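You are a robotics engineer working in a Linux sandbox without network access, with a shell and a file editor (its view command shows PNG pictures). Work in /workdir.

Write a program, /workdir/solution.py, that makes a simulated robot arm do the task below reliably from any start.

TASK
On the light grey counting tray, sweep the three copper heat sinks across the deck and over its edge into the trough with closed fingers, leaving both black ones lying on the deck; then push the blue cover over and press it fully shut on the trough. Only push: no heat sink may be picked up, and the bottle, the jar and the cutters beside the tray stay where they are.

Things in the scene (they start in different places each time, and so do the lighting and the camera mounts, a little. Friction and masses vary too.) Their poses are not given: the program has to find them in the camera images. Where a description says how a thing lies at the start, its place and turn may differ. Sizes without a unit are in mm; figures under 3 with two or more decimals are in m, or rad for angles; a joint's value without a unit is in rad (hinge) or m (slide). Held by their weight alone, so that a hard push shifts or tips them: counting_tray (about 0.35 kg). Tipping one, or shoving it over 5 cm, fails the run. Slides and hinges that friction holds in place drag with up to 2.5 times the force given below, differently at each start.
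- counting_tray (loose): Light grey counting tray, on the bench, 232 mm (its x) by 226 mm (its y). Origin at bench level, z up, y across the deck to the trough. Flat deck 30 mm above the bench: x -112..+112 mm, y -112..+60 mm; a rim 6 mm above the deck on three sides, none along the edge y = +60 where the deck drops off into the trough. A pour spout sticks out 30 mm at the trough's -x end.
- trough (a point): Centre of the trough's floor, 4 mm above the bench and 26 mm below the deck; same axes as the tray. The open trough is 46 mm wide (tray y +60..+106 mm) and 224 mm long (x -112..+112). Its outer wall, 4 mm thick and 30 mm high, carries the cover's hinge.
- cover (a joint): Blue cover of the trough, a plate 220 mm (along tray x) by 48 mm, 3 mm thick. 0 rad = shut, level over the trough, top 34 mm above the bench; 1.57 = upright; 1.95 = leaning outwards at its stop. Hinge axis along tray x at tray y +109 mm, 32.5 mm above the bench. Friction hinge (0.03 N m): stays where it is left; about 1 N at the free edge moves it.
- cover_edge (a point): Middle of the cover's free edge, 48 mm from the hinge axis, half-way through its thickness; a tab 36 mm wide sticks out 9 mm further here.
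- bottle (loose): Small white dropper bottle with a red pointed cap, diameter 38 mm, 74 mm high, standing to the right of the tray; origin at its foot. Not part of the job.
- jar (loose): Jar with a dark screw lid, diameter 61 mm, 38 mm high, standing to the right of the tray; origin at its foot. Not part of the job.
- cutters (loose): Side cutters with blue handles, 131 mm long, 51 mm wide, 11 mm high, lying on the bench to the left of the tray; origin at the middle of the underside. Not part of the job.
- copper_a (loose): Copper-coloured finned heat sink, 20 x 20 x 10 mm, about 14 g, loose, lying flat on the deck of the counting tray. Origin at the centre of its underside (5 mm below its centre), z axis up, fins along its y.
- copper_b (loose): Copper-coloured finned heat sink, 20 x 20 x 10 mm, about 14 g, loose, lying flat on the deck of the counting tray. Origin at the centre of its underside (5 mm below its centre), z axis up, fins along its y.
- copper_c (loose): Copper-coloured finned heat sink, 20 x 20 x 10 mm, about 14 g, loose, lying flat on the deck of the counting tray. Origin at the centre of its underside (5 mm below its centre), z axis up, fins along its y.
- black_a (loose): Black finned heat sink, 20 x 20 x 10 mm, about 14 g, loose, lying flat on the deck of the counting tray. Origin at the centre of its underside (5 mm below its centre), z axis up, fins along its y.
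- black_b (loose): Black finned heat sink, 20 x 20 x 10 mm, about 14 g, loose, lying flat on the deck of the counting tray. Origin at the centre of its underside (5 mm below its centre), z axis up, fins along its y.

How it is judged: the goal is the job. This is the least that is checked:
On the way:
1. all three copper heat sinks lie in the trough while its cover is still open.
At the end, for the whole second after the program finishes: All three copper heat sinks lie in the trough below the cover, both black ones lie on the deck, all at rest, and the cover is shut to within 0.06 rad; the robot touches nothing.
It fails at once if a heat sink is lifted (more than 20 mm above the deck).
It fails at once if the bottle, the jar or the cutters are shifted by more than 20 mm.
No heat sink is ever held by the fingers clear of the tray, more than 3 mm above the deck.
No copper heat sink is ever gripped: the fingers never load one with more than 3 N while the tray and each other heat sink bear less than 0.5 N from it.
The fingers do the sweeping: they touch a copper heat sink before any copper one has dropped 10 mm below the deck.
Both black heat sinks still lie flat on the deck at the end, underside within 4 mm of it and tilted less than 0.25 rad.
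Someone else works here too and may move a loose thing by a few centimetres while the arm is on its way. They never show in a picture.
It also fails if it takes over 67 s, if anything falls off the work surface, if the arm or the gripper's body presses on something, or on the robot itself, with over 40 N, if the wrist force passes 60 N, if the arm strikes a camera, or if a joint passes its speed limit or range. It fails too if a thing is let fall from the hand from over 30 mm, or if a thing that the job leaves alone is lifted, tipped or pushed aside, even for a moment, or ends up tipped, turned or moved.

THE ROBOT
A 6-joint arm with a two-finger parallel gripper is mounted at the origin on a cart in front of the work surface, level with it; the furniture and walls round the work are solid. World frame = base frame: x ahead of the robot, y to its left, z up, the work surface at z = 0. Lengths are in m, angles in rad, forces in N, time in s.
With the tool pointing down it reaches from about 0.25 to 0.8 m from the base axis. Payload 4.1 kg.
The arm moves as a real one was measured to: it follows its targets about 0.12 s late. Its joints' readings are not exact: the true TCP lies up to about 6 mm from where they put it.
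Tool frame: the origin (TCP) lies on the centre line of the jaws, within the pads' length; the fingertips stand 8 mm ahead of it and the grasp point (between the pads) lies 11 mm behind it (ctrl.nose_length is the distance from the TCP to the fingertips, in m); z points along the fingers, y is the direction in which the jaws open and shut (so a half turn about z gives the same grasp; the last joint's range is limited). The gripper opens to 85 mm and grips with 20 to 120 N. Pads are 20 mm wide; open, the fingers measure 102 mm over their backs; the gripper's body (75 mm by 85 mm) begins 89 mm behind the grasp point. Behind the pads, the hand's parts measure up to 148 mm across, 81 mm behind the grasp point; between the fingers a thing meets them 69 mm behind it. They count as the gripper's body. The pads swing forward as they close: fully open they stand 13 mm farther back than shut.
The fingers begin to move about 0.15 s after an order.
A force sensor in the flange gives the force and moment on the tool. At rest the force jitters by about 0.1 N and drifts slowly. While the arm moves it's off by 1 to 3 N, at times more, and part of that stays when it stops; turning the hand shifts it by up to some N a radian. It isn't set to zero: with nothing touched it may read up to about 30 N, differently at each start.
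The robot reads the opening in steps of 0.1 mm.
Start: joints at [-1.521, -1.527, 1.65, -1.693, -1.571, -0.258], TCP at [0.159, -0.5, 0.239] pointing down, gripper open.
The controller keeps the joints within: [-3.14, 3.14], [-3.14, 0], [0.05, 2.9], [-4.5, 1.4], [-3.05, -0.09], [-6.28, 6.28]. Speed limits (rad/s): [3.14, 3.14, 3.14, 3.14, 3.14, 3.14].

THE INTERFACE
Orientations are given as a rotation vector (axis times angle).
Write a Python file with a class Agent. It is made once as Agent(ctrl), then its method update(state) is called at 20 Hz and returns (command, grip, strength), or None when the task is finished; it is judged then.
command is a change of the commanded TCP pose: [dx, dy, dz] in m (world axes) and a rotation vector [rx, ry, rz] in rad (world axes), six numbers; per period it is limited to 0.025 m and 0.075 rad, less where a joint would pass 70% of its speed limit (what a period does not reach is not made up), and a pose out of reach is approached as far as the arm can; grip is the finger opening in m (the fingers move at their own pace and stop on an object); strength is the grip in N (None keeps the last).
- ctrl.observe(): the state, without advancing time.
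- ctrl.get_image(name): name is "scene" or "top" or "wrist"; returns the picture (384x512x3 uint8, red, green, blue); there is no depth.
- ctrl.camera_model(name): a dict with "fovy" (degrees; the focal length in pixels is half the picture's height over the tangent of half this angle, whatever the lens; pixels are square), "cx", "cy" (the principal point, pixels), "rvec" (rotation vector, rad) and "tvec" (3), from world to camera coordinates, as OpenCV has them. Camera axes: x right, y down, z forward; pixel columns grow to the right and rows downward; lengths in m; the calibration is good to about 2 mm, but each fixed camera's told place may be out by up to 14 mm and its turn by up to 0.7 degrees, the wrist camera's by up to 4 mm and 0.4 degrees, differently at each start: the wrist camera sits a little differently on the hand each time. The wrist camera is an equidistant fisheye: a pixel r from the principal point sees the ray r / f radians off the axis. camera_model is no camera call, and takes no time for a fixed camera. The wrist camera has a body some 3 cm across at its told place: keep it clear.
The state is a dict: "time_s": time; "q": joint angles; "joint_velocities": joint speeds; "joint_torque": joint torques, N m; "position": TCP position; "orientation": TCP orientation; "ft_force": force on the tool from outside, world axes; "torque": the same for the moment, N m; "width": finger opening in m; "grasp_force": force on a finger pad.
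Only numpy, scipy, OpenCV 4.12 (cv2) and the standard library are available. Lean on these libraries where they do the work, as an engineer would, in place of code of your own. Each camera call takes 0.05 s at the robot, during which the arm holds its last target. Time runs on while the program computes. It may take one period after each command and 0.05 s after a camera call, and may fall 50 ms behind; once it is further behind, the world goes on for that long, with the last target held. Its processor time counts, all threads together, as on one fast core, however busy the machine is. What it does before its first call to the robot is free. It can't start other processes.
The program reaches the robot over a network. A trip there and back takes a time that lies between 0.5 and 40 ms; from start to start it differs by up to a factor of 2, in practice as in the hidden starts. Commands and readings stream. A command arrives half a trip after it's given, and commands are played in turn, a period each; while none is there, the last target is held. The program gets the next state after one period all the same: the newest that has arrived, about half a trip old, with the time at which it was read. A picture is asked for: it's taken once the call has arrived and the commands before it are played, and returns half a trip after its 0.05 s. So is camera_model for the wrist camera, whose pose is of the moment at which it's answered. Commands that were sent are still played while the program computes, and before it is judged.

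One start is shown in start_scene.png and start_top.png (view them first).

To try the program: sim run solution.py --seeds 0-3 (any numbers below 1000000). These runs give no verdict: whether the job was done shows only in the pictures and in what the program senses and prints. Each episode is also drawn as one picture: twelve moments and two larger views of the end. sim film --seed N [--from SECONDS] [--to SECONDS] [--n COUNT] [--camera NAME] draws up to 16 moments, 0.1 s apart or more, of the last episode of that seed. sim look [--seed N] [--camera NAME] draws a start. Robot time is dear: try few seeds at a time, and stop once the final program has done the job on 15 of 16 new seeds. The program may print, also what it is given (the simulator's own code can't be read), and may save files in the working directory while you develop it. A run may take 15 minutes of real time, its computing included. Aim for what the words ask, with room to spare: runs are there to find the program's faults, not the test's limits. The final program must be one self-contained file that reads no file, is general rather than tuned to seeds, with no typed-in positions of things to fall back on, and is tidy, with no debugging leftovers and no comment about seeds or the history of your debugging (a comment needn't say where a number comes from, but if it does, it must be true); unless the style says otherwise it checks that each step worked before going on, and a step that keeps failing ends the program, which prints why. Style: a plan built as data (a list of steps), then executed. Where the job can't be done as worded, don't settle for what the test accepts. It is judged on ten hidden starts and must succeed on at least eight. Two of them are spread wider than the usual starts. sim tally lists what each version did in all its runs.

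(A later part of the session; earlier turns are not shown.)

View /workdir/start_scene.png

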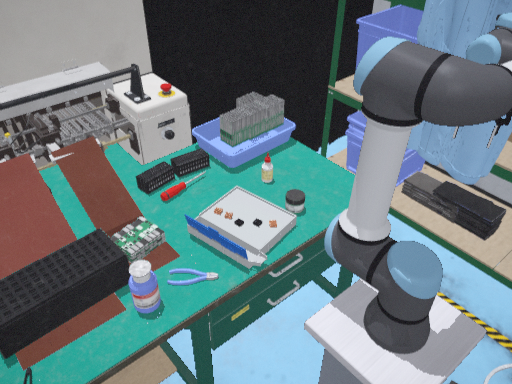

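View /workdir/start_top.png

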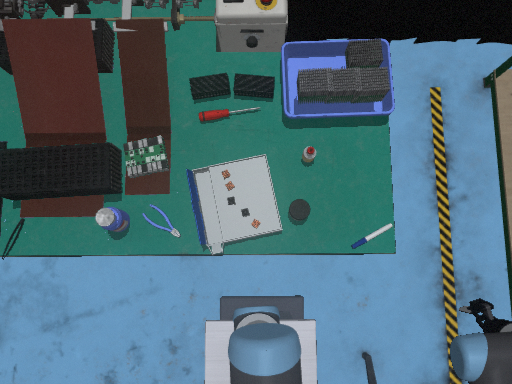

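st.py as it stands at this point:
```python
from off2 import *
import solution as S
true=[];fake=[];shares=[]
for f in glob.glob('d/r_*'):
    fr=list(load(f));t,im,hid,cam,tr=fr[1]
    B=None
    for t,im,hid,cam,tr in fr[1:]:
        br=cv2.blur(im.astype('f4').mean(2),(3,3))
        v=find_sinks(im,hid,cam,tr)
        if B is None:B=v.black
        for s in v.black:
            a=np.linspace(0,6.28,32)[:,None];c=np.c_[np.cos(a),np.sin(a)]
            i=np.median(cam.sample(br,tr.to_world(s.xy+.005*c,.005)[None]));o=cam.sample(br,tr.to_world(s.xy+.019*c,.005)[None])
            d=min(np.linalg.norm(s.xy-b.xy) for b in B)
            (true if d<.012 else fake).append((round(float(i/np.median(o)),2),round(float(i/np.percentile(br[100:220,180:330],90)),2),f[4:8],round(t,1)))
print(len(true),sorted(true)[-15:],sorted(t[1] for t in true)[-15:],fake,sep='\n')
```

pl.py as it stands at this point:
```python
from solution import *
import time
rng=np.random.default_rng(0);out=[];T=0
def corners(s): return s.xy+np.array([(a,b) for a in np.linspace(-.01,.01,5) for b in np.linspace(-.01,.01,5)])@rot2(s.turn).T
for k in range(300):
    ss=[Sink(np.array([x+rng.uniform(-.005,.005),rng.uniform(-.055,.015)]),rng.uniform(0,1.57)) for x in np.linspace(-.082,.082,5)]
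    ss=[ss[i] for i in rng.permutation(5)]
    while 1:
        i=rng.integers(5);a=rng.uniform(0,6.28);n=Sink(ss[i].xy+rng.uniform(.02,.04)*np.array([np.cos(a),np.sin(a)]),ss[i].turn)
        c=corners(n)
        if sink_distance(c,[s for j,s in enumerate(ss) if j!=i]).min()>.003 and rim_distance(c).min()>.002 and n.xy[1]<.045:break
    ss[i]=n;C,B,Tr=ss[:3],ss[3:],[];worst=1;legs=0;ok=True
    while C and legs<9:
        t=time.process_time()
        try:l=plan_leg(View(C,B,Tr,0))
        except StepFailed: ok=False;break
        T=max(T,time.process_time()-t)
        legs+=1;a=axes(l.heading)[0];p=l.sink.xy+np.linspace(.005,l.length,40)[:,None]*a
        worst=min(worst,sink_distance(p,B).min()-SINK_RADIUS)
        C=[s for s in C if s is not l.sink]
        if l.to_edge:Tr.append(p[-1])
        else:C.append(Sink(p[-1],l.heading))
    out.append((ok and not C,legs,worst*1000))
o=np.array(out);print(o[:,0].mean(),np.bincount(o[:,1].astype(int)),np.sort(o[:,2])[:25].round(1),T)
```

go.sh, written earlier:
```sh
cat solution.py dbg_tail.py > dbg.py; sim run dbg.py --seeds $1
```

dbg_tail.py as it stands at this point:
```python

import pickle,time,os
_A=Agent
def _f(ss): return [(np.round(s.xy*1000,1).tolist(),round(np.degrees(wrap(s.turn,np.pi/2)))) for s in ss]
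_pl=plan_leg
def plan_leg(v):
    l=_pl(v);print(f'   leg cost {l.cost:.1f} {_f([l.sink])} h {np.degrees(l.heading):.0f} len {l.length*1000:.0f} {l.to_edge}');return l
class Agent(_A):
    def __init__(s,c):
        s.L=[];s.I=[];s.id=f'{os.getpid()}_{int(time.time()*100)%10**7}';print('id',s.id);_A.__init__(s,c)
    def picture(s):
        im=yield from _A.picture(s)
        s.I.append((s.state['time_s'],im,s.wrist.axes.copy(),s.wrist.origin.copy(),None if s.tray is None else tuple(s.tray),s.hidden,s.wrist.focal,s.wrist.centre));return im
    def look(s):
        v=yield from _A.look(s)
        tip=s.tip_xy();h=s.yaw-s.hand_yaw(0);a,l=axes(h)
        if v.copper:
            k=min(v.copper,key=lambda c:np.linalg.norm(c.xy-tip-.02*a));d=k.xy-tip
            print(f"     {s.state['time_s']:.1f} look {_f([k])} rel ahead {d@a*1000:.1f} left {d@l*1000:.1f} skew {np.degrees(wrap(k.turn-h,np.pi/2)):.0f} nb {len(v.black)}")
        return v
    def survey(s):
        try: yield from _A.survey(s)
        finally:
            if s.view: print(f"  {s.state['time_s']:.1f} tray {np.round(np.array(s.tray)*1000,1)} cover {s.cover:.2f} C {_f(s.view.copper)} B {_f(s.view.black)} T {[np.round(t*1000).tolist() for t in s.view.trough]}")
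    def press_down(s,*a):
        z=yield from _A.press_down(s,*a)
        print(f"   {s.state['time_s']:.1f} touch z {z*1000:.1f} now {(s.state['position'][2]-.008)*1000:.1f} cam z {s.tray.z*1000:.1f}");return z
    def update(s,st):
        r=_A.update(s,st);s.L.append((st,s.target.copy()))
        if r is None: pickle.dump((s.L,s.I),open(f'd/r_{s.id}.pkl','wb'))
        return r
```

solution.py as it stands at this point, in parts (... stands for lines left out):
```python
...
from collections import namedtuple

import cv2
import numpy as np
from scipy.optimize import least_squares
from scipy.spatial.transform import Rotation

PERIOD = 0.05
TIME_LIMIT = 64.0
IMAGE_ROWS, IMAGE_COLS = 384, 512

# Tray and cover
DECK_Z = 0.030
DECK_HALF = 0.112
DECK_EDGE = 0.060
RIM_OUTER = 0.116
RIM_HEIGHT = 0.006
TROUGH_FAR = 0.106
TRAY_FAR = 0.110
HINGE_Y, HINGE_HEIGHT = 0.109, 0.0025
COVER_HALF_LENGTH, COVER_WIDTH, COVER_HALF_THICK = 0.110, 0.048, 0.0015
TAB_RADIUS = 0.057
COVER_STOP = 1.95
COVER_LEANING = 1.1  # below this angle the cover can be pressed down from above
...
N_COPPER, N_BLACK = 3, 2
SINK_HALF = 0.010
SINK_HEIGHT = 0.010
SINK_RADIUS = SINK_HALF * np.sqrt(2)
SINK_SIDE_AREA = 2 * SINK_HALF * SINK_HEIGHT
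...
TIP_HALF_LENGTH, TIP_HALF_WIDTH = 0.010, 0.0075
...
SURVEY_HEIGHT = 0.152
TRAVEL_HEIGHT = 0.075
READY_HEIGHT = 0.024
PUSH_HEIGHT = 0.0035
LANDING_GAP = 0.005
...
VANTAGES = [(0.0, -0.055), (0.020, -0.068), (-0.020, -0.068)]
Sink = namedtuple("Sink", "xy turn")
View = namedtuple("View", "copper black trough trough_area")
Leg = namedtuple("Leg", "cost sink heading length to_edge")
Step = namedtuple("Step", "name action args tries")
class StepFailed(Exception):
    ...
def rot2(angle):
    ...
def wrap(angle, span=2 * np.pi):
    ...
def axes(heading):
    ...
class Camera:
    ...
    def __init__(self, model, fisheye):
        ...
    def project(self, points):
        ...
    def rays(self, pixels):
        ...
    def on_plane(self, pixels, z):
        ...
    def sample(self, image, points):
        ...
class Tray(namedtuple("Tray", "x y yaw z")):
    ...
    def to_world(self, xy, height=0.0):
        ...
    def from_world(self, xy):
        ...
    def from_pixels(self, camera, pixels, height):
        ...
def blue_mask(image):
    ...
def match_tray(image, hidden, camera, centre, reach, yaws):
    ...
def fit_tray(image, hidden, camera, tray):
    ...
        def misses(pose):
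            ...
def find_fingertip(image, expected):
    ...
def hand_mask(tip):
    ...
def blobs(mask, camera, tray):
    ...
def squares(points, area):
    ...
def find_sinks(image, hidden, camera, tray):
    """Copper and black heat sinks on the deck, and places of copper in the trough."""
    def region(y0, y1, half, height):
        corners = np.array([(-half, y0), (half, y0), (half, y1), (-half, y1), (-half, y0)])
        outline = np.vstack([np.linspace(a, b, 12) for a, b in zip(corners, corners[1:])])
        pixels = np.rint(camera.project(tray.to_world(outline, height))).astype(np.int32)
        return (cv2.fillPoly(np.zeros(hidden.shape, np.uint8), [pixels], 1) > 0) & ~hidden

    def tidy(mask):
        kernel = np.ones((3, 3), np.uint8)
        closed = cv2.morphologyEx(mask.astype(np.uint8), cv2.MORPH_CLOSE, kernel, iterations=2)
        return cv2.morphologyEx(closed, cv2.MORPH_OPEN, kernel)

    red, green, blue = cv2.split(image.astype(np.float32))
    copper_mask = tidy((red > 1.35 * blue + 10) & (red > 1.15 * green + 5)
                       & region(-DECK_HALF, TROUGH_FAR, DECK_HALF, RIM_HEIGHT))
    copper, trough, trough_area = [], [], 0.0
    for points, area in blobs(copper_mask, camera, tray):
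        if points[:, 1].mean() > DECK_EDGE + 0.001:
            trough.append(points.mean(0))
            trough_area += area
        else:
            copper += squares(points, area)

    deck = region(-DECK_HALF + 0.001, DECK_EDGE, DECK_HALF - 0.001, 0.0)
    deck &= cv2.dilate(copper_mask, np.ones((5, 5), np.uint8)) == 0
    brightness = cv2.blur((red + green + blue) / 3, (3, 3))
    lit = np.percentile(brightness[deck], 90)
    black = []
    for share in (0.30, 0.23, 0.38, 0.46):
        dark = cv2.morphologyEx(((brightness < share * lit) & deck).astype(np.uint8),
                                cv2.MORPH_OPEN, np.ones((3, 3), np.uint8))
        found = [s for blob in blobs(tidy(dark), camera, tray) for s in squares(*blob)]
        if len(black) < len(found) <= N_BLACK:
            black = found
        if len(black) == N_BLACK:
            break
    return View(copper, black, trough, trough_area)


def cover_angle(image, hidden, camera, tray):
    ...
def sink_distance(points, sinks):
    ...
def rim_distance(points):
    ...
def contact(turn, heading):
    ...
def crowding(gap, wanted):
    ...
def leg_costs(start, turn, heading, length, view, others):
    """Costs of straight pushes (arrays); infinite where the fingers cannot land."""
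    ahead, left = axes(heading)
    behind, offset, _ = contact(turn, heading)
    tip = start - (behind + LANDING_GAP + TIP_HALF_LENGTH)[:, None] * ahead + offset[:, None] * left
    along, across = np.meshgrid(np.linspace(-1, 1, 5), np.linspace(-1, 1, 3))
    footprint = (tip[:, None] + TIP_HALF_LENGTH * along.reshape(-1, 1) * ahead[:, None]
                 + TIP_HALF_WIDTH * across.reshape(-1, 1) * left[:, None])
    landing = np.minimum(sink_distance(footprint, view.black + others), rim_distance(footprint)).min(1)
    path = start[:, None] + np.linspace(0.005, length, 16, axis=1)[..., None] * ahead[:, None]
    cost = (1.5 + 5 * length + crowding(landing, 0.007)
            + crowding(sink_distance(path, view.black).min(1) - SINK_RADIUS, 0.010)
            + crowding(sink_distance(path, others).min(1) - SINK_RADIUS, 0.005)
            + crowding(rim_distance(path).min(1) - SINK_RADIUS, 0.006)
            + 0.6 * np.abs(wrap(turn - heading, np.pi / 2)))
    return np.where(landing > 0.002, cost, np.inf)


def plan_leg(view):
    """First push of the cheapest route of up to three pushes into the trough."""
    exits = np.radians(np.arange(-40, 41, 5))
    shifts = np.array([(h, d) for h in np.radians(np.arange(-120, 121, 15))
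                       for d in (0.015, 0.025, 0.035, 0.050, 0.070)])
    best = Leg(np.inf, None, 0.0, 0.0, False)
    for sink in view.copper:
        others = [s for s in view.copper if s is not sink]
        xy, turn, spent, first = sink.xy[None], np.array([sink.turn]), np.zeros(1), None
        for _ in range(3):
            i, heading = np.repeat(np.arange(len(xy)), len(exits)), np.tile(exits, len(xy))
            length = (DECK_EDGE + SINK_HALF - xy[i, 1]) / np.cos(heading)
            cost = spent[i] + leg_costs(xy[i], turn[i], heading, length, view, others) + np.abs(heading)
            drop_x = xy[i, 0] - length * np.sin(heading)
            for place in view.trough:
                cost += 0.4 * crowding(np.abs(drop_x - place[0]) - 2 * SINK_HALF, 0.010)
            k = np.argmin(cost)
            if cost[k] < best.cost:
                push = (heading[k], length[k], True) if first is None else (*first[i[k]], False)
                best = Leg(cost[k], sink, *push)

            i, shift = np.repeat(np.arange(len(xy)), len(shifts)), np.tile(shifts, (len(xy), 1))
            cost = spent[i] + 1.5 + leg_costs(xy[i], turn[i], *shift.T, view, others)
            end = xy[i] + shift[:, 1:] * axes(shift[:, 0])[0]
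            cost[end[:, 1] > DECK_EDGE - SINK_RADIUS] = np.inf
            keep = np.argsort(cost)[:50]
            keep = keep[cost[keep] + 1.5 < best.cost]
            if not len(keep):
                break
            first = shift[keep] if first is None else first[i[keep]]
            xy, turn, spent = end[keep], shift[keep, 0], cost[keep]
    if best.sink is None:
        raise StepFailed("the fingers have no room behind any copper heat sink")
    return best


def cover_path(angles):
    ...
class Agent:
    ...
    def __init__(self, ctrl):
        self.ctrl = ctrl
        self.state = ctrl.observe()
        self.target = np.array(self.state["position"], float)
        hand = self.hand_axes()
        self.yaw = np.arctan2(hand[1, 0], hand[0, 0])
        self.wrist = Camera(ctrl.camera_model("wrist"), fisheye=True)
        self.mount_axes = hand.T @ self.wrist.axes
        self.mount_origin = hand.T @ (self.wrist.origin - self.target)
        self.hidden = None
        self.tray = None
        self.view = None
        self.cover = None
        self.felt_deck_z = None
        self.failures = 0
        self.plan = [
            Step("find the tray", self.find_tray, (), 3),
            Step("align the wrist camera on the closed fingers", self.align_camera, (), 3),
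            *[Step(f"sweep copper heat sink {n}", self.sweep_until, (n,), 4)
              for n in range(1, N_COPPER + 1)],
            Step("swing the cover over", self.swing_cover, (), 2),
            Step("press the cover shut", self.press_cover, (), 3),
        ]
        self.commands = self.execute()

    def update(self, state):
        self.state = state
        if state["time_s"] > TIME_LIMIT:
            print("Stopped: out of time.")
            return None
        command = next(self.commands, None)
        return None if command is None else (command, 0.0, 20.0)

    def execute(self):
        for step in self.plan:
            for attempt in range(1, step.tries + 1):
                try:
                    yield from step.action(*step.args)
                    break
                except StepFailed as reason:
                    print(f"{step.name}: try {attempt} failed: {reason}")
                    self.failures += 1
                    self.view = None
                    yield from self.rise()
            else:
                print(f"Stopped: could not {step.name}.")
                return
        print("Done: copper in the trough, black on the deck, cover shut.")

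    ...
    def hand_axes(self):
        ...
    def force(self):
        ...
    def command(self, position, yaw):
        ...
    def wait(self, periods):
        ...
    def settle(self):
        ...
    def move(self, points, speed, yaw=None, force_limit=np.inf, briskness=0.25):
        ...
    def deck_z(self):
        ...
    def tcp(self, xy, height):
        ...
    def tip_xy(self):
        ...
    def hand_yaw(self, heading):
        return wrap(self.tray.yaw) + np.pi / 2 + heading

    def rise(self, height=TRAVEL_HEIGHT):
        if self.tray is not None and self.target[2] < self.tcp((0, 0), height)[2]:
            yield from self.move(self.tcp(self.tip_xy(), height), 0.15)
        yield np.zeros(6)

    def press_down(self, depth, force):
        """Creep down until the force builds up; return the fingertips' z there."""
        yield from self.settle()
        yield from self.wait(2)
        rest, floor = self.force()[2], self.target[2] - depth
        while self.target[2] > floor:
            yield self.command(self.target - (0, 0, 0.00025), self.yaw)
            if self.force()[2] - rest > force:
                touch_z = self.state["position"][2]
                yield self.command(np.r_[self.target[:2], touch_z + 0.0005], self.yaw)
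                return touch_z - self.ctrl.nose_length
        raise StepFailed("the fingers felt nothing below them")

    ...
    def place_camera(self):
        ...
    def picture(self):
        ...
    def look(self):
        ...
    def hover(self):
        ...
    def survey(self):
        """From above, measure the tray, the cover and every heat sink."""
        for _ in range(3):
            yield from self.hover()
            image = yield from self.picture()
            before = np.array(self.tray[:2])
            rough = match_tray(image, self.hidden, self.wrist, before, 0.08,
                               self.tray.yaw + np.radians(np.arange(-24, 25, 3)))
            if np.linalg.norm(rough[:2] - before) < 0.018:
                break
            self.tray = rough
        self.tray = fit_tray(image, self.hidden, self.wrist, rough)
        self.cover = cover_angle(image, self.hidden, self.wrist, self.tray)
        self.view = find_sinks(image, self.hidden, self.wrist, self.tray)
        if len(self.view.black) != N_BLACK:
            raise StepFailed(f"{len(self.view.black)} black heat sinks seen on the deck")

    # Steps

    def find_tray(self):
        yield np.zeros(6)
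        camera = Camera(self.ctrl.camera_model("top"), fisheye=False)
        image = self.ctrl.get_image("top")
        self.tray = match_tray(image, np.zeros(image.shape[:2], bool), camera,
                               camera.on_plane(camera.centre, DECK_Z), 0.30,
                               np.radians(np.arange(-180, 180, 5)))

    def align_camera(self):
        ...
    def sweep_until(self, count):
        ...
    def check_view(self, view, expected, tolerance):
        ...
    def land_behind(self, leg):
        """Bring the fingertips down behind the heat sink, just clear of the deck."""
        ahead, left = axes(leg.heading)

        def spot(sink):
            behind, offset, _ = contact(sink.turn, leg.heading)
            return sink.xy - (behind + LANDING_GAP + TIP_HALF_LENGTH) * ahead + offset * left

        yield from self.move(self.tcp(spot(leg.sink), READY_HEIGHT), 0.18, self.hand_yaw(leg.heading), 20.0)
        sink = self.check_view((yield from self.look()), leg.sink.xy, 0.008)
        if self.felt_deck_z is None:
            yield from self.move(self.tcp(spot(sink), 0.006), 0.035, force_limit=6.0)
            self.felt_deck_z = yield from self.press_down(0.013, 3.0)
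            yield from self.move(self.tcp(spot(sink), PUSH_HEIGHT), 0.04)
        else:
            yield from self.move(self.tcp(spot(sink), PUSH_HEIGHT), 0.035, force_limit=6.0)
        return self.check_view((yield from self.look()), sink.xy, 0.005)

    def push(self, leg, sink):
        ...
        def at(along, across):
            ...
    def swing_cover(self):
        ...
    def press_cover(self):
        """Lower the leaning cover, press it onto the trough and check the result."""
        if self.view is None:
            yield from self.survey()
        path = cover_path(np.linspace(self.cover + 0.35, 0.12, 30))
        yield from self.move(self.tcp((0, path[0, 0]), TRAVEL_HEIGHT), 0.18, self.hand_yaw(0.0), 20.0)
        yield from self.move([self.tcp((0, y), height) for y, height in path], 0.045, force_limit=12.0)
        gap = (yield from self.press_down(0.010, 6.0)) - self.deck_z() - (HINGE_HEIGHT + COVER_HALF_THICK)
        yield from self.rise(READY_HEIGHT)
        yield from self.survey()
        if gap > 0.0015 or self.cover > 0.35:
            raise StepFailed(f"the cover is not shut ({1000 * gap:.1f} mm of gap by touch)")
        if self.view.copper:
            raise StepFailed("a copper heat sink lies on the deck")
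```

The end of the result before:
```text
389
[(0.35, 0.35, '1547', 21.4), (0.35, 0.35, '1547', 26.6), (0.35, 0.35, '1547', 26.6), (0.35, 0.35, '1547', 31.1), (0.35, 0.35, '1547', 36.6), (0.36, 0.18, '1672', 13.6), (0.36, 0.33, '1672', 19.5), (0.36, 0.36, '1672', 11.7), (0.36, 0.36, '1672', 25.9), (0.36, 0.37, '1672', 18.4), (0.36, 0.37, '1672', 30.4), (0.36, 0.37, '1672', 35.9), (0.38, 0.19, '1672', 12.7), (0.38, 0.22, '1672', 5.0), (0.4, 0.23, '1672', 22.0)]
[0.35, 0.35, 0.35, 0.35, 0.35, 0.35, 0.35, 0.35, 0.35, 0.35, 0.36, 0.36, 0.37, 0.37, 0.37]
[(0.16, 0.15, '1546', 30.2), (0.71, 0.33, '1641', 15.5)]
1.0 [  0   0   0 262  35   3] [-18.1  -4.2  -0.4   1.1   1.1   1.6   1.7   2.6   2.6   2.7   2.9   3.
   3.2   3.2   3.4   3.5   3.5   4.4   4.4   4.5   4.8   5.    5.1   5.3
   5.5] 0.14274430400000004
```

```bash
cd /workdir; python3 - <<'E'
s=open('solution.py').read()
def rep(a,b):
    global s
    assert s.count(a)==1,a
    s=s.replace(a,b)
a=s.index("    black = []\n");b=s.index("    return View(copper, black")
s=s[:a]+'''    turns = np.linspace(0, 2 * np.pi, 32, endpoint=False)
    rings = np.multiply.outer([0.005, 0.019], np.c_[np.cos(turns), np.sin(turns)])
    black = []
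    # Glare and shadows vary: raise the threshold in stages, keep what is darker than its surround.
    for share in (0.30, 0.23, 0.38, 0.46, 0.54):
        dark = cv2.morphologyEx(((brightness < share * lit) & deck).astype(np.uint8),
                                cv2.MORPH_OPEN, np.ones((3, 3), np.uint8))
        for sink in (s for blob in blobs(tidy(dark), camera, tray) for s in squares(*blob)):
            inside, around = np.median(camera.sample(brightness, tray.to_world(sink.xy + rings)), axis=1)
            if inside < 0.55 * around and all(np.linalg.norm(sink.xy - s.xy) > 0.015 for s in black):
                black.append(sink)
        if len(black) >= N_BLACK:
            break
'''+s[b:]
rep("> DECK_EDGE + 0.001:","> DECK_EDGE - 0.001:")
rep("""            + crowding(sink_distance(path, view.black).min(1) - SINK_RADIUS, 0.010)
""","""            + crowding(to_black - SINK_RADIUS, 0.010)
""")
rep("    cost = (1.5 + 5","    to_black = sink_distance(path, view.black).min(1)\n    cost = (1.5 + 5")
rep("np.where(landing > 0.002, cost","np.where((landing > 0.002) & (to_black > SINK_HALF), cost")
rep("infinite where the fingers cannot land.","infinite where there is no room for them.")
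rep("the fingers have no room behind any copper heat sink","no copper heat sink has a free way to the trough")
rep('''    def press_down(self, depth, force):
        """Creep down until the force builds up; return the fingertips' z there."""''','''    def creep_down(self, depth, force):
        """Creep down until the force builds up; return the fingertips' z there, or None."""''')
rep("""        raise StepFailed("the fingers felt nothing below them")
""","""        return None
""")
a=s.index("        if self.felt_deck_z is None:\n");b=s.index("        return self.check_view((yield from self.look()), sink.xy, 0.005)")
s=s[:a]+'''        # The camera cannot see under the fingers, so they feel their way past a heat sink's height.
        if self.felt_deck_z is None:
            yield from self.move(self.tcp(spot(sink), SINK_HEIGHT + 0.004), 0.04)
            felt = yield from self.creep_down(0.021, 3.0)
            if felt is None or felt - self.tray.z > 0.006:
                raise StepFailed("the fingers did not feel the deck at its height")
            self.felt_deck_z = felt
        else:
            yield from self.move(self.tcp(spot(sink), SINK_HEIGHT + 0.0015), 0.04)
            if (yield from self.creep_down(0.004, 3.0)) is not None:
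                raise StepFailed("the fingers came down on something")
        yield from self.move(self.tcp(spot(sink), PUSH_HEIGHT), 0.03)
'''+s[b:]
rep("""        gap = (yield from self.press_down(0.010, 6.0)) - self.deck_z() - (HINGE_HEIGHT + COVER_HALF_THICK)
""","""        felt = yield from self.creep_down(0.010, 6.0)
        if felt is None:
            raise StepFailed("the fingers did not feel the cover")
        gap = felt - self.deck_z() - HINGE_HEIGHT - COVER_HALF_THICK
""")
open('solution.py','w').write(s)
d=open('dbg_tail.py').read()
d=d.replace("press_down","creep_down").replace("        print(f\"   {s.state['time_s']:.1f} touch","        if z: print(f\"   {s.state['time_s']:.1f} touch")
d=d.replace("    def update(s,st):","    def find_tray(s):\n        yield from _A.find_tray(s)\n        print('  top',np.round(np.array(s.tray)*1000))\n    def update(s,st):")
open('dbg_tail.py','w').write(d)
E
python3 st.py; python3 pl.py
cat > hard_tail.py <<'E'

class Agent(Agent):
    def __init__(s,c):
        super().__init__(c); s.plan.insert(2,Step('stage',s.stage,(),1))
    def find_tray(s):
        yield from super().find_tray()
        s.tray=Tray(s.tray.x+.03,s.tray.y-.03,s.tray.yaw+.2,s.tray.z)
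    def stage(s):
        yield from s.survey()
        k=min(s.view.copper,key=lambda c:abs(c.xy[0]+.042))
        leg=Leg(0,k,-np.pi/2,.08,False) if k.xy[1]<-.04 else Leg(0,k,np.pi/2,.034,False)
        k=yield from s.land_behind(leg)
        yield from s.push(leg,k)
        yield from s.rise(READY_HEIGHT)
        yield from s.survey()
E
cat solution.py dbg_tail.py hard_tail.py > e.py; sim run e.py --seeds 3,9
```

```text
389
[(0.35, 0.35, '1547', 21.4), (0.35, 0.35, '1547', 26.6), (0.35, 0.35, '1547', 26.6), (0.35, 0.35, '1547', 31.1), (0.35, 0.35, '1547', 36.6), (0.36, 0.18, '1672', 13.6), (0.36, 0.33, '1672', 19.5), (0.36, 0.36, '1672', 11.7), (0.36, 0.36, '1672', 25.9), (0.36, 0.37, '1672', 18.4), (0.36, 0.37, '1672', 30.4), (0.36, 0.37, '1672', 35.9), (0.38, 0.19, '1672', 12.7), (0.38, 0.22, '1672', 5.0), (0.4, 0.23, '1672', 22.0)]
[0.35, 0.35, 0.35, 0.35, 0.35, 0.35, 0.35, 0.35, 0.35, 0.35, 0.36, 0.36, 0.37, 0.37, 0.37]
[(0.16, 0.15, '1546', 30.2)]
0.9966666666666667 [  0   0   1 262  34   3] [-4.2 -0.4  1.1  1.1  1.6  1.7  2.6  2.6  2.7  2.9  3.   3.2  3.2  3.4
  3.5  3.5  4.4  4.4  4.5  4.8  5.   5.1  5.3  5.5  5.7] 0.14868109200000013
seed 3: ran (10.93 s, 0.21 s of it while the program computed)
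  peaks (forces smoothed over 0.04 s; joint_speed as a share of its limit): {'wrist_N': 4.05, 'joint_speed': 0.43}
  printed:
    id 1864_2366625
      top [569. -96.   0.  30.]
      4.8 tray [568.5 -85.9  40.7  35.2] cover 1.70 C [([-0.6, -13.6], -30), ([-85.1, -24.5], -12), ([-39.7, -46.7], -34)] B [([79.3, 13.4], -15), ([39.9, -9.3], -6)] T []
         6.8 look [([-38.8, -47.1], -36)] rel ahead 29.8 left -5.3 skew -36 nb 2
       9.0 touch z 42.3 now 42.1 cam z 35.2
    stage: try 1 failed: the fingers did not feel the deck at its height
    Stopped: could not stage.
seed 9: ran (61.2 s, 0.23 s of it while the program computed)
  peaks (forces smoothed over 0.04 s; joint_speed as a share of its limit): {'wrist_N': 11.22, 'joint_speed': 0.44}
  printed:
    id 1865_2366609
      top [595. -34. 175.  30.]
      5.0 tray [584.3 -40.9 136.6  34.9] cover 1.90 C [([-3.5, 3.4], 11), ([40.2, -5.4], 40), ([-44.7, -24.8], -41)] B [([-81.6, 8.8], 23), ([80.4, -0.2], 43)] T []
         7.0 look [([-43.3, -24.3], -41)] rel ahead 27.6 left -5.4 skew -41 nb 1
       10.7 touch z 34.3 now 34.3 cam z 34.9
         11.0 look [([-43.1, -24.4], -42)] rel ahead 28.9 left -4.9 skew -42 nb 1
         11.7 look [([-59.1, -25.9], -17)] rel ahead 22.0 left 2.1 skew -17 nb 1
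      15.2 tray [584.3 -40.9 137.8  34.8] cover 1.90 C [([-3.3, 3.2], 9), ([40.2, -5.6], 39), ([-78.0, -26.2], -2)] B [([-81.5, 8.8], 21), ([80.5, -0.2], 42)] T []
       leg cost 1.9 [([-3.3, 3.2], 9)] h 0 len 67 True
         16.2 look [([-2.9, 2.8], 10)] rel ahead 26.1 left -0.4 skew 10 nb 2
         18.0 look [([-2.8, 2.6], 10)] rel ahead 26.4 left -0.1 skew 10 nb 2
         19.1 look [([-1.6, 37.2], 0)] rel ahead 19.7 left -2.5 skew 0 nb 2
      22.0 tray [584.3 -40.9 137.7  34.8] cover 1.90 C [([40.3, -5.6], 39), ([-78.3, -26.6], -1)] B [([-81.5, 8.8], 22), ([80.8, -0.3], -44)] T [[-5.0, 69.0]]
       leg cost 2.3 [([40.3, -5.6], 39)] h 0 len 76 True
         23.1 look [([40.0, -6.2], 40)] rel ahead 28.4 left 5.3 skew 40 nb 2
         24.8 look [([40.1, -6.3], 41)] rel ahead 29.0 left 4.9 skew 41 nb 2
         25.6 look [([41.7, 9.2], 16)] rel ahead 21.5 left -2.1 skew 16 nb 2
         26.5 look [([42.4, 22.8], -3)] rel ahead 19.6 left -3.6 skew -3 nb 2
      29.7 tray [584.3 -40.9 137.8  34.7] cover 1.90 C [([-78.2, -26.6], -1)] B [([-81.4, 9.1], 22), ([80.8, -0.3], 44)] T [[-5.0, 69.0], [34.0, 69.0]]
       leg cost 13.2 [([-78.2, -26.6], -1)] h -45 len 15 False
         30.9 look [([-77.3, -26.7], 0)] rel ahead 29.7 left 4.3 skew 45 nb 2
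         32.7 look [([-77.3, -26.7], 0)] rel ahead 29.1 left 5.0 skew 45 nb 1
      35.1 tray [584.3 -40.8 137.2  34.8] cover 1.90 C [([-65.3, -14.6], -23)] B [([-81.5, 8.7], 22), ([80.5, -0.3], 42)] T [[-5.0, 68.0], [34.0, 69.0]]
       leg cost 8.6 [([-65.3, -14.6], -23)] h -75 len 25 False
         36.8 look [([-64.6, -15.3], -23)] rel ahead 29.5 left -5.9 skew -38 nb 1
         38.6 look [([-64.8, -15.2], -23)] rel ahead 28.8 left -4.9 skew -38 nb 1
         39.3 look [([-51.0, -8.8], 3)] rel ahead 21.0 left 2.7 skew -12 nb 1
      42.4 tray [584.3 -40.9 137.3  34.8] cover 1.90 C [([-42.3, -5.7], 15)] B [([-81.6, 8.9], 22), ([80.5, -0.3], 42)] T [[-5.0, 69.0], [34.0, 69.0]]
       leg cost 2.0 [([-42.3, -5.7], 15)] h 0 len 76 True
         43.5 look [([-41.4, -6.8], 14)] rel ahead 26.1 left -0.5 skew 14 nb 2
         45.2 look [([-41.4, -7.0], 15)] rel ahead 26.9 left 0.3 skew 15 nb 2
         45.9 look [([-39.9, 5.5], 0)] rel ahead 18.6 left -3.1 skew -0 nb 2
         47.3 look [([-41.4, 40.1], 0)] rel ahead 19.6 left -0.0 skew 0 nb 2
      49.8 tray [584.3 -40.9 138.2  34.7] cover 1.90 C [] B [([-81.5, 9.0], 22), ([80.6, -0.5], -44)] T [[-5.0, 68.0], [34.0, 69.0], [-41.0, 68.0]]
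      54.3 tray [584.3 -40.9 137.4  34.8] cover 0.65 C [] B [([-81.5, 8.9], 22), ([80.6, -0.3], -44)] T [[-41.0, 67.0], [34.0, 67.0], [-5.0, 64.0]]
       58.3 touch z 38.1 now 38.1 cam z 34.8
      59.8 tray [584.3 -40.9 137.9  34.8] cover 0.10 C [] B [([-81.6, 9.0], 23), ([80.7, -0.4], -44)] T []
    Done: copper in the trough, black on the deck, cover shut.
seed 3 drawn, picture: /workdir/pics/film_27_3.png
seed 9 drawn, picture: /workdir/pics/film_27_9.png
2 run
```

```bash
cd /workdir; python3 - <<'E'
s=open('solution.py').read()
def rep(a,b):
    global s
    assert s.count(a)==1,a
    s=s.replace(a,b)
rep("TIME_LIMIT = 64.0","TIME_LIMIT = 65.0")
rep("""    behind, offset, _ = contact(turn, heading)
    tip = start""","""    behind, offset, _ = contact(turn, heading)
    skew = np.abs(wrap(turn - heading, np.pi / 2))
    # A heat sink met corner-on may be taken from either side: leave room for both.
    corner_on = skew > np.radians(42)
    half_width = TIP_HALF_WIDTH + corner_on * np.abs(offset)
    offset = np.where(corner_on, 0.0, offset)
    tip = start""")
rep("+ TIP_HALF_WIDTH * across.reshape(-1, 1) * left[:, None])","+ across.reshape(-1, 1) * (half_width[:, None] * left)[:, None])")
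rep("+ 0.6 * np.abs(wrap(turn - heading, np.pi / 2)))","+ 0.6 * skew)")
rep("""        print("Done: copper in the trough, black on the deck, cover shut.")
""","""        tray, black = self.first_survey
        tray_shift = np.hypot(self.tray.x - tray.x, self.tray.y - tray.y)
        black_shift = max(min(np.linalg.norm(a.xy - b.xy) for b in black) for a in self.view.black)
        print("Done: copper in the trough, black on the deck, cover shut. Since the first survey the "
              f"tray moved {1000 * tray_shift:.0f} mm, the black ones on it {1000 * black_shift:.0f} mm.")
""")
rep("""black heat sinks seen on the deck")
""","""black heat sinks seen on the deck")
        self.first_survey = self.first_survey or (self.tray, self.view.black)
""")
rep("        self.cover = None\n","        self.cover = None\n        self.first_survey = None\n")
open('solution.py','w').write(s)
E
python3 pl.py
for s in $(seq 500 539); do sim look --seed $s --camera top; done | awk '{print $2}' > looks.txt
cat > tp.py <<'E'
import solution as S,cv2,numpy as np
m={'fovy':44.90095851154766,'cx':263.385,'cy':183.58,'rvec':np.array([2.1226,-2.1289,0.1985]),'tvec':np.array([-0.008,0.571,1.2888])}
cam=S.Camera(m,False);o=cv2.minMaxLoc;sc=[]
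def mm(a): r=o(a);sc.append(r[1]);return r
cv2.minMaxLoc=mm;ims=[]
for f in open('looks.txt').read().split():
    im=cv2.imread(f);sc.clear()
    t=S.match_tray(im[...,::-1].copy(),np.zeros((384,512),bool),cam,cam.on_plane(cam.centre,.03),.3,np.radians(np.arange(-180,180,5)))
    a=np.array(sc);k=a.argmax();far=np.abs(np.arange(72)-k)>9
    print(np.round([t.x,t.y,np.degrees(t.yaw),a.max(),a[far].max()],2),end=' ');ims.append(im[100:290,120:380])
cv2.imwrite('m.png',np.vstack([np.hstack(ims[i:i+8]) for i in range(0,40,8)]))
E
python3 tp.py
```

View /workdir/m.png

```text
0.9966666666666667 [  0   0   1 261  35   3] [-4.2 -0.4  1.1  1.1  1.6  1.7  2.6  2.6  2.7  2.9  3.   3.2  3.2  3.4
  3.5  3.5  4.4  4.4  4.5  4.8  5.   5.1  5.3  5.5  5.7] 0.15133632400000008
[ 0.56  0.03 -5.    0.89  0.86] [ 0.53 -0.08  0.    0.91  0.85] [ 0.55 -0.04  0.    0.94  0.85] [0.6  0.05 0.   0.93 0.83] [ 0.54 -0.07 10.    0.91  0.82] [ 0.56  0.1  15.    0.91  0.8 ] [0.51 0.01 0.   0.92 0.87] [ 0.59 -0.06  0.    0.91  0.8 ] [  0.54   0.06 -10.     0.91   0.81] [0.55 0.11 5.   0.9  0.81] [ 0.56 -0.13  0.    0.92  0.84] [ 0.52 -0.07 10.    0.92  0.8 ] [ 0.58 -0.02 -5.    0.91  0.81] [ 0.58 -0.01 -5.    0.9   0.8 ] [ 0.56 -0.05  0.    0.92  0.88] [ 0.51 -0.15 15.    0.92  0.86] [ 0.56 -0.09  0.    0.93  0.87] [  0.52   0.06 -10.     0.92   0.82] [ 0.52 -0.03  5.    0.92  0.81] [ 0.53 -0.07  5.    0.91  0.84] [ 0.54 -0.1  -5.    0.9   0.8 ] [  0.58  -0.06 -10.     0.91   0.87] [ 0.57 -0.03 -5.    0.92  0.82] [0.52 0.05 5.   0.91 0.84] [  0.61   0.03 -10.     0.92   0.79] [  0.52  -0.09 -10.     0.93   0.81] [ 0.55 -0.16 10.    0.91  0.88] [ 0.54 -0.09  0.    0.92  0.84] [  0.53   0.01 -10.     0.92   0.8 ] [ 0.58 -0.07 -5.    0.92  0.84] [ 0.57 -0.06  0.    0.94  0.89] [ 0.56 -0.02 10.    0.89  0.84] [ 0.53 -0.11 15.    0.9   0.82] [ 0.54  0.09 -5.    0.91  0.83] [ 0.51  0.07 10.    0.91  0.79] [ 0.6  -0.01 10.    0.92  0.83] [ 0.53  0.06 10.    0.94  0.81] [0.54 0.11 5.   0.9  0.83] [  0.6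    0.04 -15.     0.88   0.82] [  0.56   0.09 -10.     0.91   0.83]
```

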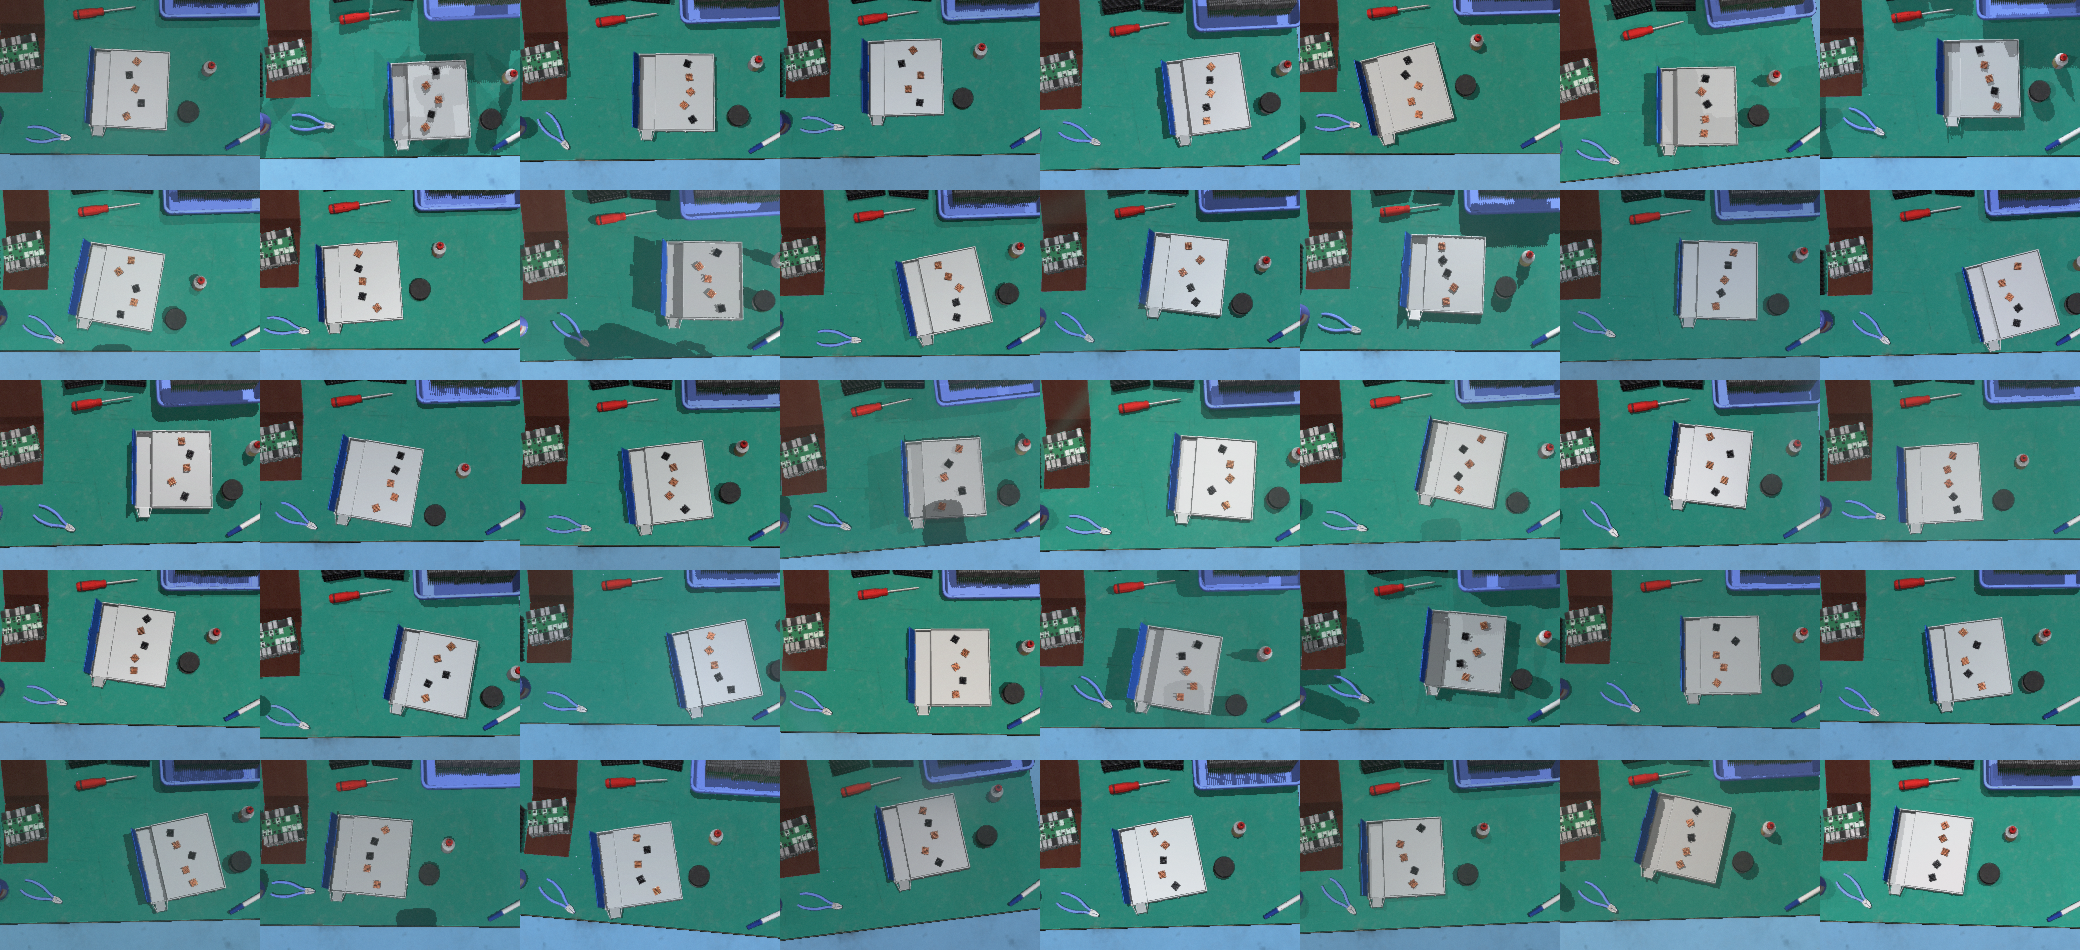

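```bash
cd /workdir; sed -i 's/np.radians(np.arange(-180, 180, 5)))/np.radians(np.arange(-44, 45, 4)))/' solution.py
sed -i 's/^    def find_tray(self):/&\n        """Locate the tray from above; its trough lies towards the robot'"'"'s left."""/' solution.py
rm d/r_*; sh go.sh 501,510,519,526,528,529 > o.txt; grep -v -e look -e leg o.txt; python3 st.py
```

```text
seed 501: ran (39.31 s, 0.06 s of it while the program computed)
  peaks (forces smoothed over 0.04 s; joint_speed as a share of its limit): {'wrist_N': 10.54, 'joint_speed': 0.28}
  printed:
    id 2324_2403525
      top [484. -80.   0.  30.]
      4.3 tray [504.8 -86.9  22.1  36.2] cover 1.75 C [([-80.6, 14.9], 34), ([42.8, 7.0], 35), ([-1.5, -27.7], 4)] B [([-43.6, -3.9], -18), ([84.5, -24.3], 7)] T []
       9.3 touch z 33.9 now 33.9 cam z 36.2
      14.3 tray [504.7 -86.8  20.8  36.2] cover 1.75 C [([-80.6, 14.5], 33), ([42.8, 7.1], 35)] B [([-43.7, -4.2], -18), ([84.4, -24.5], 3)] T [[0.0, 67.0]]
      21.1 tray [504.7 -86.7  21.   36.1] cover 1.75 C [([42.8, 7.1], 35)] B [([-43.7, -4.1], -17), ([84.3, -24.7], 3)] T [[0.0, 67.0], [-73.0, 65.0]]
      27.9 tray [504.7 -86.8  20.7  36.1] cover 1.75 C [] B [([-43.8, -4.0], -19), ([84.4, -24.4], 3)] T [[0.0, 67.0], [43.0, 68.0], [-73.0, 65.0]]
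      32.4 tray [504.4 -87.   24.   36.2] cover 0.65 C [] B [([-43.6, -4.0], -18), ([84.6, -24.6], 2)] T [[43.0, 68.0], [-74.0, 65.0], [1.0, 65.0]]
       36.5 touch z 37.7 now 37.6 cam z 36.2
      37.9 tray [504.4 -87.   24.1  36.2] cover 0.10 C [] B [([-43.6, -4.0], -17), ([84.3, -24.6], 3)] T []
    Done: copper in the trough, black on the deck, cover shut. Since the first survey the tray moved 0 mm, the black ones on it 0 mm.
seed 510: ran (40.05 s, 0.06 s of it while the program computed)
  peaks (forces smoothed over 0.04 s; joint_speed as a share of its limit): {'wrist_N': 12.43, 'joint_speed': 0.27}
  printed:
    id 2326_2403547
      top [ 542. -120.  -70.   30.]
      4.2 tray [ 562.9 -135.8  -46.2   35.6] cover 1.85 C [([38.8, 11.4], 38), ([1.2, -14.1], -1), ([-42.6, -24.7], -43)] B [([81.2, -41.9], -26), ([-85.5, -54.0], 14)] T []
       9.1 touch z 34.4 now 34.3 cam z 35.6
      13.5 tray [ 562.9 -135.6  -46.2   35.7] cover 1.85 C [([38.9, 11.1], 38), ([-42.5, -25.1], -42)] B [([80.9, -42.5], -25), ([-85.6, -54.1], 15)] T [[-0.0, 71.0]]
      20.2 tray [ 563.  -135.6  -48.1   35.7] cover 1.85 C [([-42.6, -25.0], -43)] B [([80.9, -42.1], -28), ([-85.6, -54.3], 15)] T [[-1.0, 71.0], [43.0, 67.0]]
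      28.5 tray [ 562.8 -135.6  -44.6   35.6] cover 1.85 C [] B [([81.0, -42.3], -27), ([-85.6, -53.8], 13)] T [[-40.0, 72.0], [-1.0, 71.0], [43.0, 67.0]]
      33.0 tray [ 562.7 -135.9  -44.2   35.7] cover 0.70 C [] B [([81.0, -42.0], -28), ([-85.5, -54.0], 16)] T [[-40.0, 71.0], [42.0, 67.0], [-1.0, 67.0]]
       37.2 touch z 38.1 now 38.0 cam z 35.7
      38.7 tray [ 562.7 -135.6  -44.    35.7] cover 0.05 C [] B [([80.9, -42.3], -27), ([-85.6, -54.2], 14)] T []
    Done: copper in the trough, black on the deck, cover shut. Since the first survey the tray moved 0 mm, the black ones on it 1 mm.
seed 519: ran (39.91 s, 0.1 s of it while the program computed)
  peaks (forces smoothed over 0.04 s; joint_speed as a share of its limit): {'wrist_N': 13.25, 'joint_speed': 0.27}
  printed:
    id 2329_2403490
      top [518. -86.   0.  30.]
      3.7 tray [529.1 -79.1 -30.7  32.5] cover 1.75 C [([-84.1, 10.9], -18), ([0.1, -1.1], 18), ([84.5, -50.5], -19)] B [([40.5, -16.9], -39), ([-43.2, -50.2], 2)] T []
       8.3 touch z 33.4 now 33.4 cam z 32.5
      12.6 tray [529.2 -79.4 -30.7  32.5] cover 1.80 C [([0.0, -0.8], 18), ([84.3, -50.1], -17)] B [([40.4, -16.7], -40), ([-43.5, -50.6], 11)] T [[-79.0, 68.0]]
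      19.9 tray [529.2 -79.5 -30.1  32.3] cover 1.80 C [([84.4, -50.2], -18)] B [([40.5, -16.6], -39), ([-43.1, -50.5], 7)] T [[-5.0, 84.0], [-80.0, 68.0]]
      28.6 tray [529.2 -79.4 -29.3  32.3] cover 1.80 C [] B [([40.6, -16.8], -40), ([-43.5, -50.6], 8)] T [[74.0, 91.0], [-5.0, 84.0], [-79.0, 68.0]]
      33.1 tray [528.8 -79.7 -27.4  32.3] cover 0.65 C [] B [([40.5, -16.6], -38), ([-43.3, -51.0], 5)] T [[-80.0, 67.0]]
       37.1 touch z 37.8 now 37.8 cam z 32.3
      38.5 tray [528.8 -79.8 -26.4  32.3] cover 0.05 C [] B [([40.6, -16.6], -40), ([-43.1, -50.8], 7)] T []
    Done: copper in the trough, black on the deck, cover shut. Since the first survey the tray moved 1 mm, the black ones on it 1 mm.
seed 526: ran (38.07 s)
  peaks (forces smoothed over 0.04 s; joint_speed as a share of its limit): {'wrist_N': 12.55, 'joint_speed': 0.31}
  printed:
    id 2325_2403521
      top [ 524. -178.  209.   30.]
      3.8 tray [ 515.4 -162.6  194.1   33.3] cover 1.95 C [([42.9, 10.8], 28), ([-2.9, 4.4], 1), ([85.1, -3.1], -30)] B [([-40.3, -0.3], 17), ([-82.8, -28.8], -2)] T []
       8.3 touch z 34.1 now 34.1 cam z 33.3
      12.3 tray [ 515.3 -162.7  194.5   33.4] cover 1.95 C [([42.7, 10.6], 27), ([85.3, -3.2], -28)] B [([-40.4, -0.3], 16), ([-83.2, -28.5], -2)] T [[-2.0, 70.0]]
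      19.1 tray [ 515.2 -162.5  194.9   33.3] cover 1.95 C [([85.3, -3.5], -28)] B [([-40.3, -0.5], 15), ([-82.6, -28.9], -2)] T [[-2.0, 70.0], [41.0, 71.0]]
      26.6 tray [ 515.3 -162.6  194.9   33.4] cover 1.95 C [] B [([-40.3, -0.3], 15), ([-83.1, -28.5], -2)] T [[-2.0, 70.0], [41.0, 71.0], [81.0, 71.0]]
      31.1 tray [ 515.2 -162.6  195.2   33.5] cover 0.65 C [] B [([-40.3, -0.3], 15), ([-82.7, -28.5], -2)] T [[40.0, 70.0], [80.0, 70.0], [-3.0, 66.0]]
       35.2 touch z 37.7 now 37.6 cam z 33.5
      36.7 tray [ 515.3 -162.7  195.3   33.4] cover 0.10 C [] B [([-40.3, -0.3], 15), ([-82.7, -28.5], -2)] T []
    Done: copper in the trough, black on the deck, cover shut. Since the first survey the tray moved 0 mm, the black ones on it 0 mm.
seed 528: ran (41.57 s, 0.06 s of it while the program computed)
  peaks (forces smoothed over 0.04 s; joint_speed as a share of its limit): {'wrist_N': 11.51, 'joint_speed': 0.24}
  printed:
    id 2357_2410555
      top [ 516.    3. -140.   30.]
      4.0 tray [ 509.7  -14.8 -165.    34.5] cover 1.95 C [([-81.1, -21.5], 8), ([-2.3, -27.4], -32), ([-44.1, -55.0], 13)] B [([80.8, -47.0], -15), ([38.9, -6.0], 12)] T []
       9.0 touch z 33.2 now 33.2 cam z 34.5
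      13.8 tray [ 509.8  -14.6 -163.3   34.4] cover 1.95 C [([-2.3, -27.6], -32), ([-44.0, -55.1], 13)] B [([80.8, -47.4], -15), ([39.0, -6.3], 12)] T [[-71.0, 71.0]]
      21.6 tray [ 509.8  -14.8 -163.6   34.4] cover 1.95 C [([-44.1, -55.1], 13)] B [([80.9, -47.2], -15), ([39.0, -6.0], 12)] T [[-7.0, 73.0], [-72.0, 72.0]]
      30.3 tray [ 509.8  -14.8 -164.1   34.4] cover 1.95 C [] B [([80.7, -47.2], -14), ([38.8, -6.1], 12)] T [[-45.0, 76.0], [-7.0, 72.0], [-71.0, 71.0]]
      34.8 tray [ 509.3  -17.9 -163.1   34.4] cover 0.70 C [] B [([80.8, -47.3], -14), ([39.0, -5.9], 12)] T [[-71.0, 71.0], [-44.0, 73.0]]
       38.7 touch z 37.8 now 37.7 cam z 34.4
      40.1 tray [ 509.4  -17.7 -164.6   34.4] cover 0.10 C [] B [([80.7, -47.2], -15), ([39.0, -6.2], 12)] T []
    Done: copper in the trough, black on the deck, cover shut. Since the first survey the tray moved 3 mm, the black ones on it 0 mm.
seed 529: ran (41.63 s)
  peaks (forces smoothed over 0.04 s; joint_speed as a share of its limit): {'wrist_N': 12.72, 'joint_speed': 0.25}
  printed:
    id 2365_2411543
      top [ 569.  -80. -140.   30.]
      3.4 tray [ 565.7  -91.6 -122.6   33.2] cover 1.85 C [([-80.4, -10.2], -11), ([-2.6, -36.3], 38), ([81.2, -50.0], 20)] B [([-41.9, 10.2], 7), ([41.6, 2.4], 0)] T []
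       8.1 touch z 33.7 now 33.7 cam z 33.2
      13.0 tray [ 565.7  -91.6 -123.1   33.1] cover 1.85 C [([-2.4, -36.4], 37), ([81.2, -49.9], 21)] B [([-41.8, 10.3], 7), ([41.7, 2.7], -4)] T [[-76.0, 68.0]]
      21.8 tray [ 565.7  -91.5 -121.2   33.1] cover 1.80 C [([-2.5, -36.4], 36)] B [([-41.7, 10.4], 6), ([41.7, 2.5], -3)] T [[72.0, 91.0], [-76.0, 68.0]]
      30.3 tray [ 565.7  -91.6 -122.7   33. ] cover 1.85 C [] B [([-41.8, 10.3], 7), ([41.7, 2.7], -3)] T [[72.0, 91.0], [-9.0, 72.0], [-76.0, 68.0]]
      34.8 tray [ 565.3  -91.9 -119.    33.1] cover 0.65 C [] B [([-41.8, 10.2], 8), ([41.6, 2.5], 0)] T [[-76.0, 67.0]]
       38.8 touch z 38.1 now 38.1 cam z 33.1
      40.3 tray [ 565.4  -92.  -120.2   33.1] cover 0.10 C [] B [([-42.0, 10.3], 7), ([42.2, 2.3], 1)] T []
    Done: copper in the trough, black on the deck, cover shut. Since the first survey the tray moved 1 mm, the black ones on it 1 mm.
seed 501 drawn, picture: /workdir/pics/film_33_501.png
seed 510 drawn, picture: /workdir/pics/film_33_510.png
seed 519 drawn, picture: /workdir/pics/film_33_519.png
seed 526 drawn, picture: /workdir/pics/film_33_526.png
seed 528 drawn, picture: /workdir/pics/film_33_528.png
seed 529 drawn, picture: /workdir/pics/film_33_529.png
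6 run
186
[(0.34, 0.31, '2357', 22.7), (0.34, 0.31, '2357', 30.3), (0.34, 0.31, '2357', 34.8), (0.34, 0.31, '2365', 13.0), (0.34, 0.31, '2365', 21.8), (0.34, 0.31, '2365', 30.3), (0.34, 0.32, '2365', 40.3), (0.35, 0.31, '2357', 13.8), (0.35, 0.31, '2357', 40.1), (0.36, 0.35, '2357', 13.8), (0.36, 0.36, '2357', 4.0), (0.36, 0.36, '2357', 21.6), (0.36, 0.36, '2357', 30.3), (0.38, 0.35, '2357', 34.8), (0.38, 0.36, '2357', 40.1)]
[0.31, 0.31, 0.31, 0.31, 0.31, 0.31, 0.31, 0.31, 0.32, 0.35, 0.35, 0.36, 0.36, 0.36, 0.36]
[]
```

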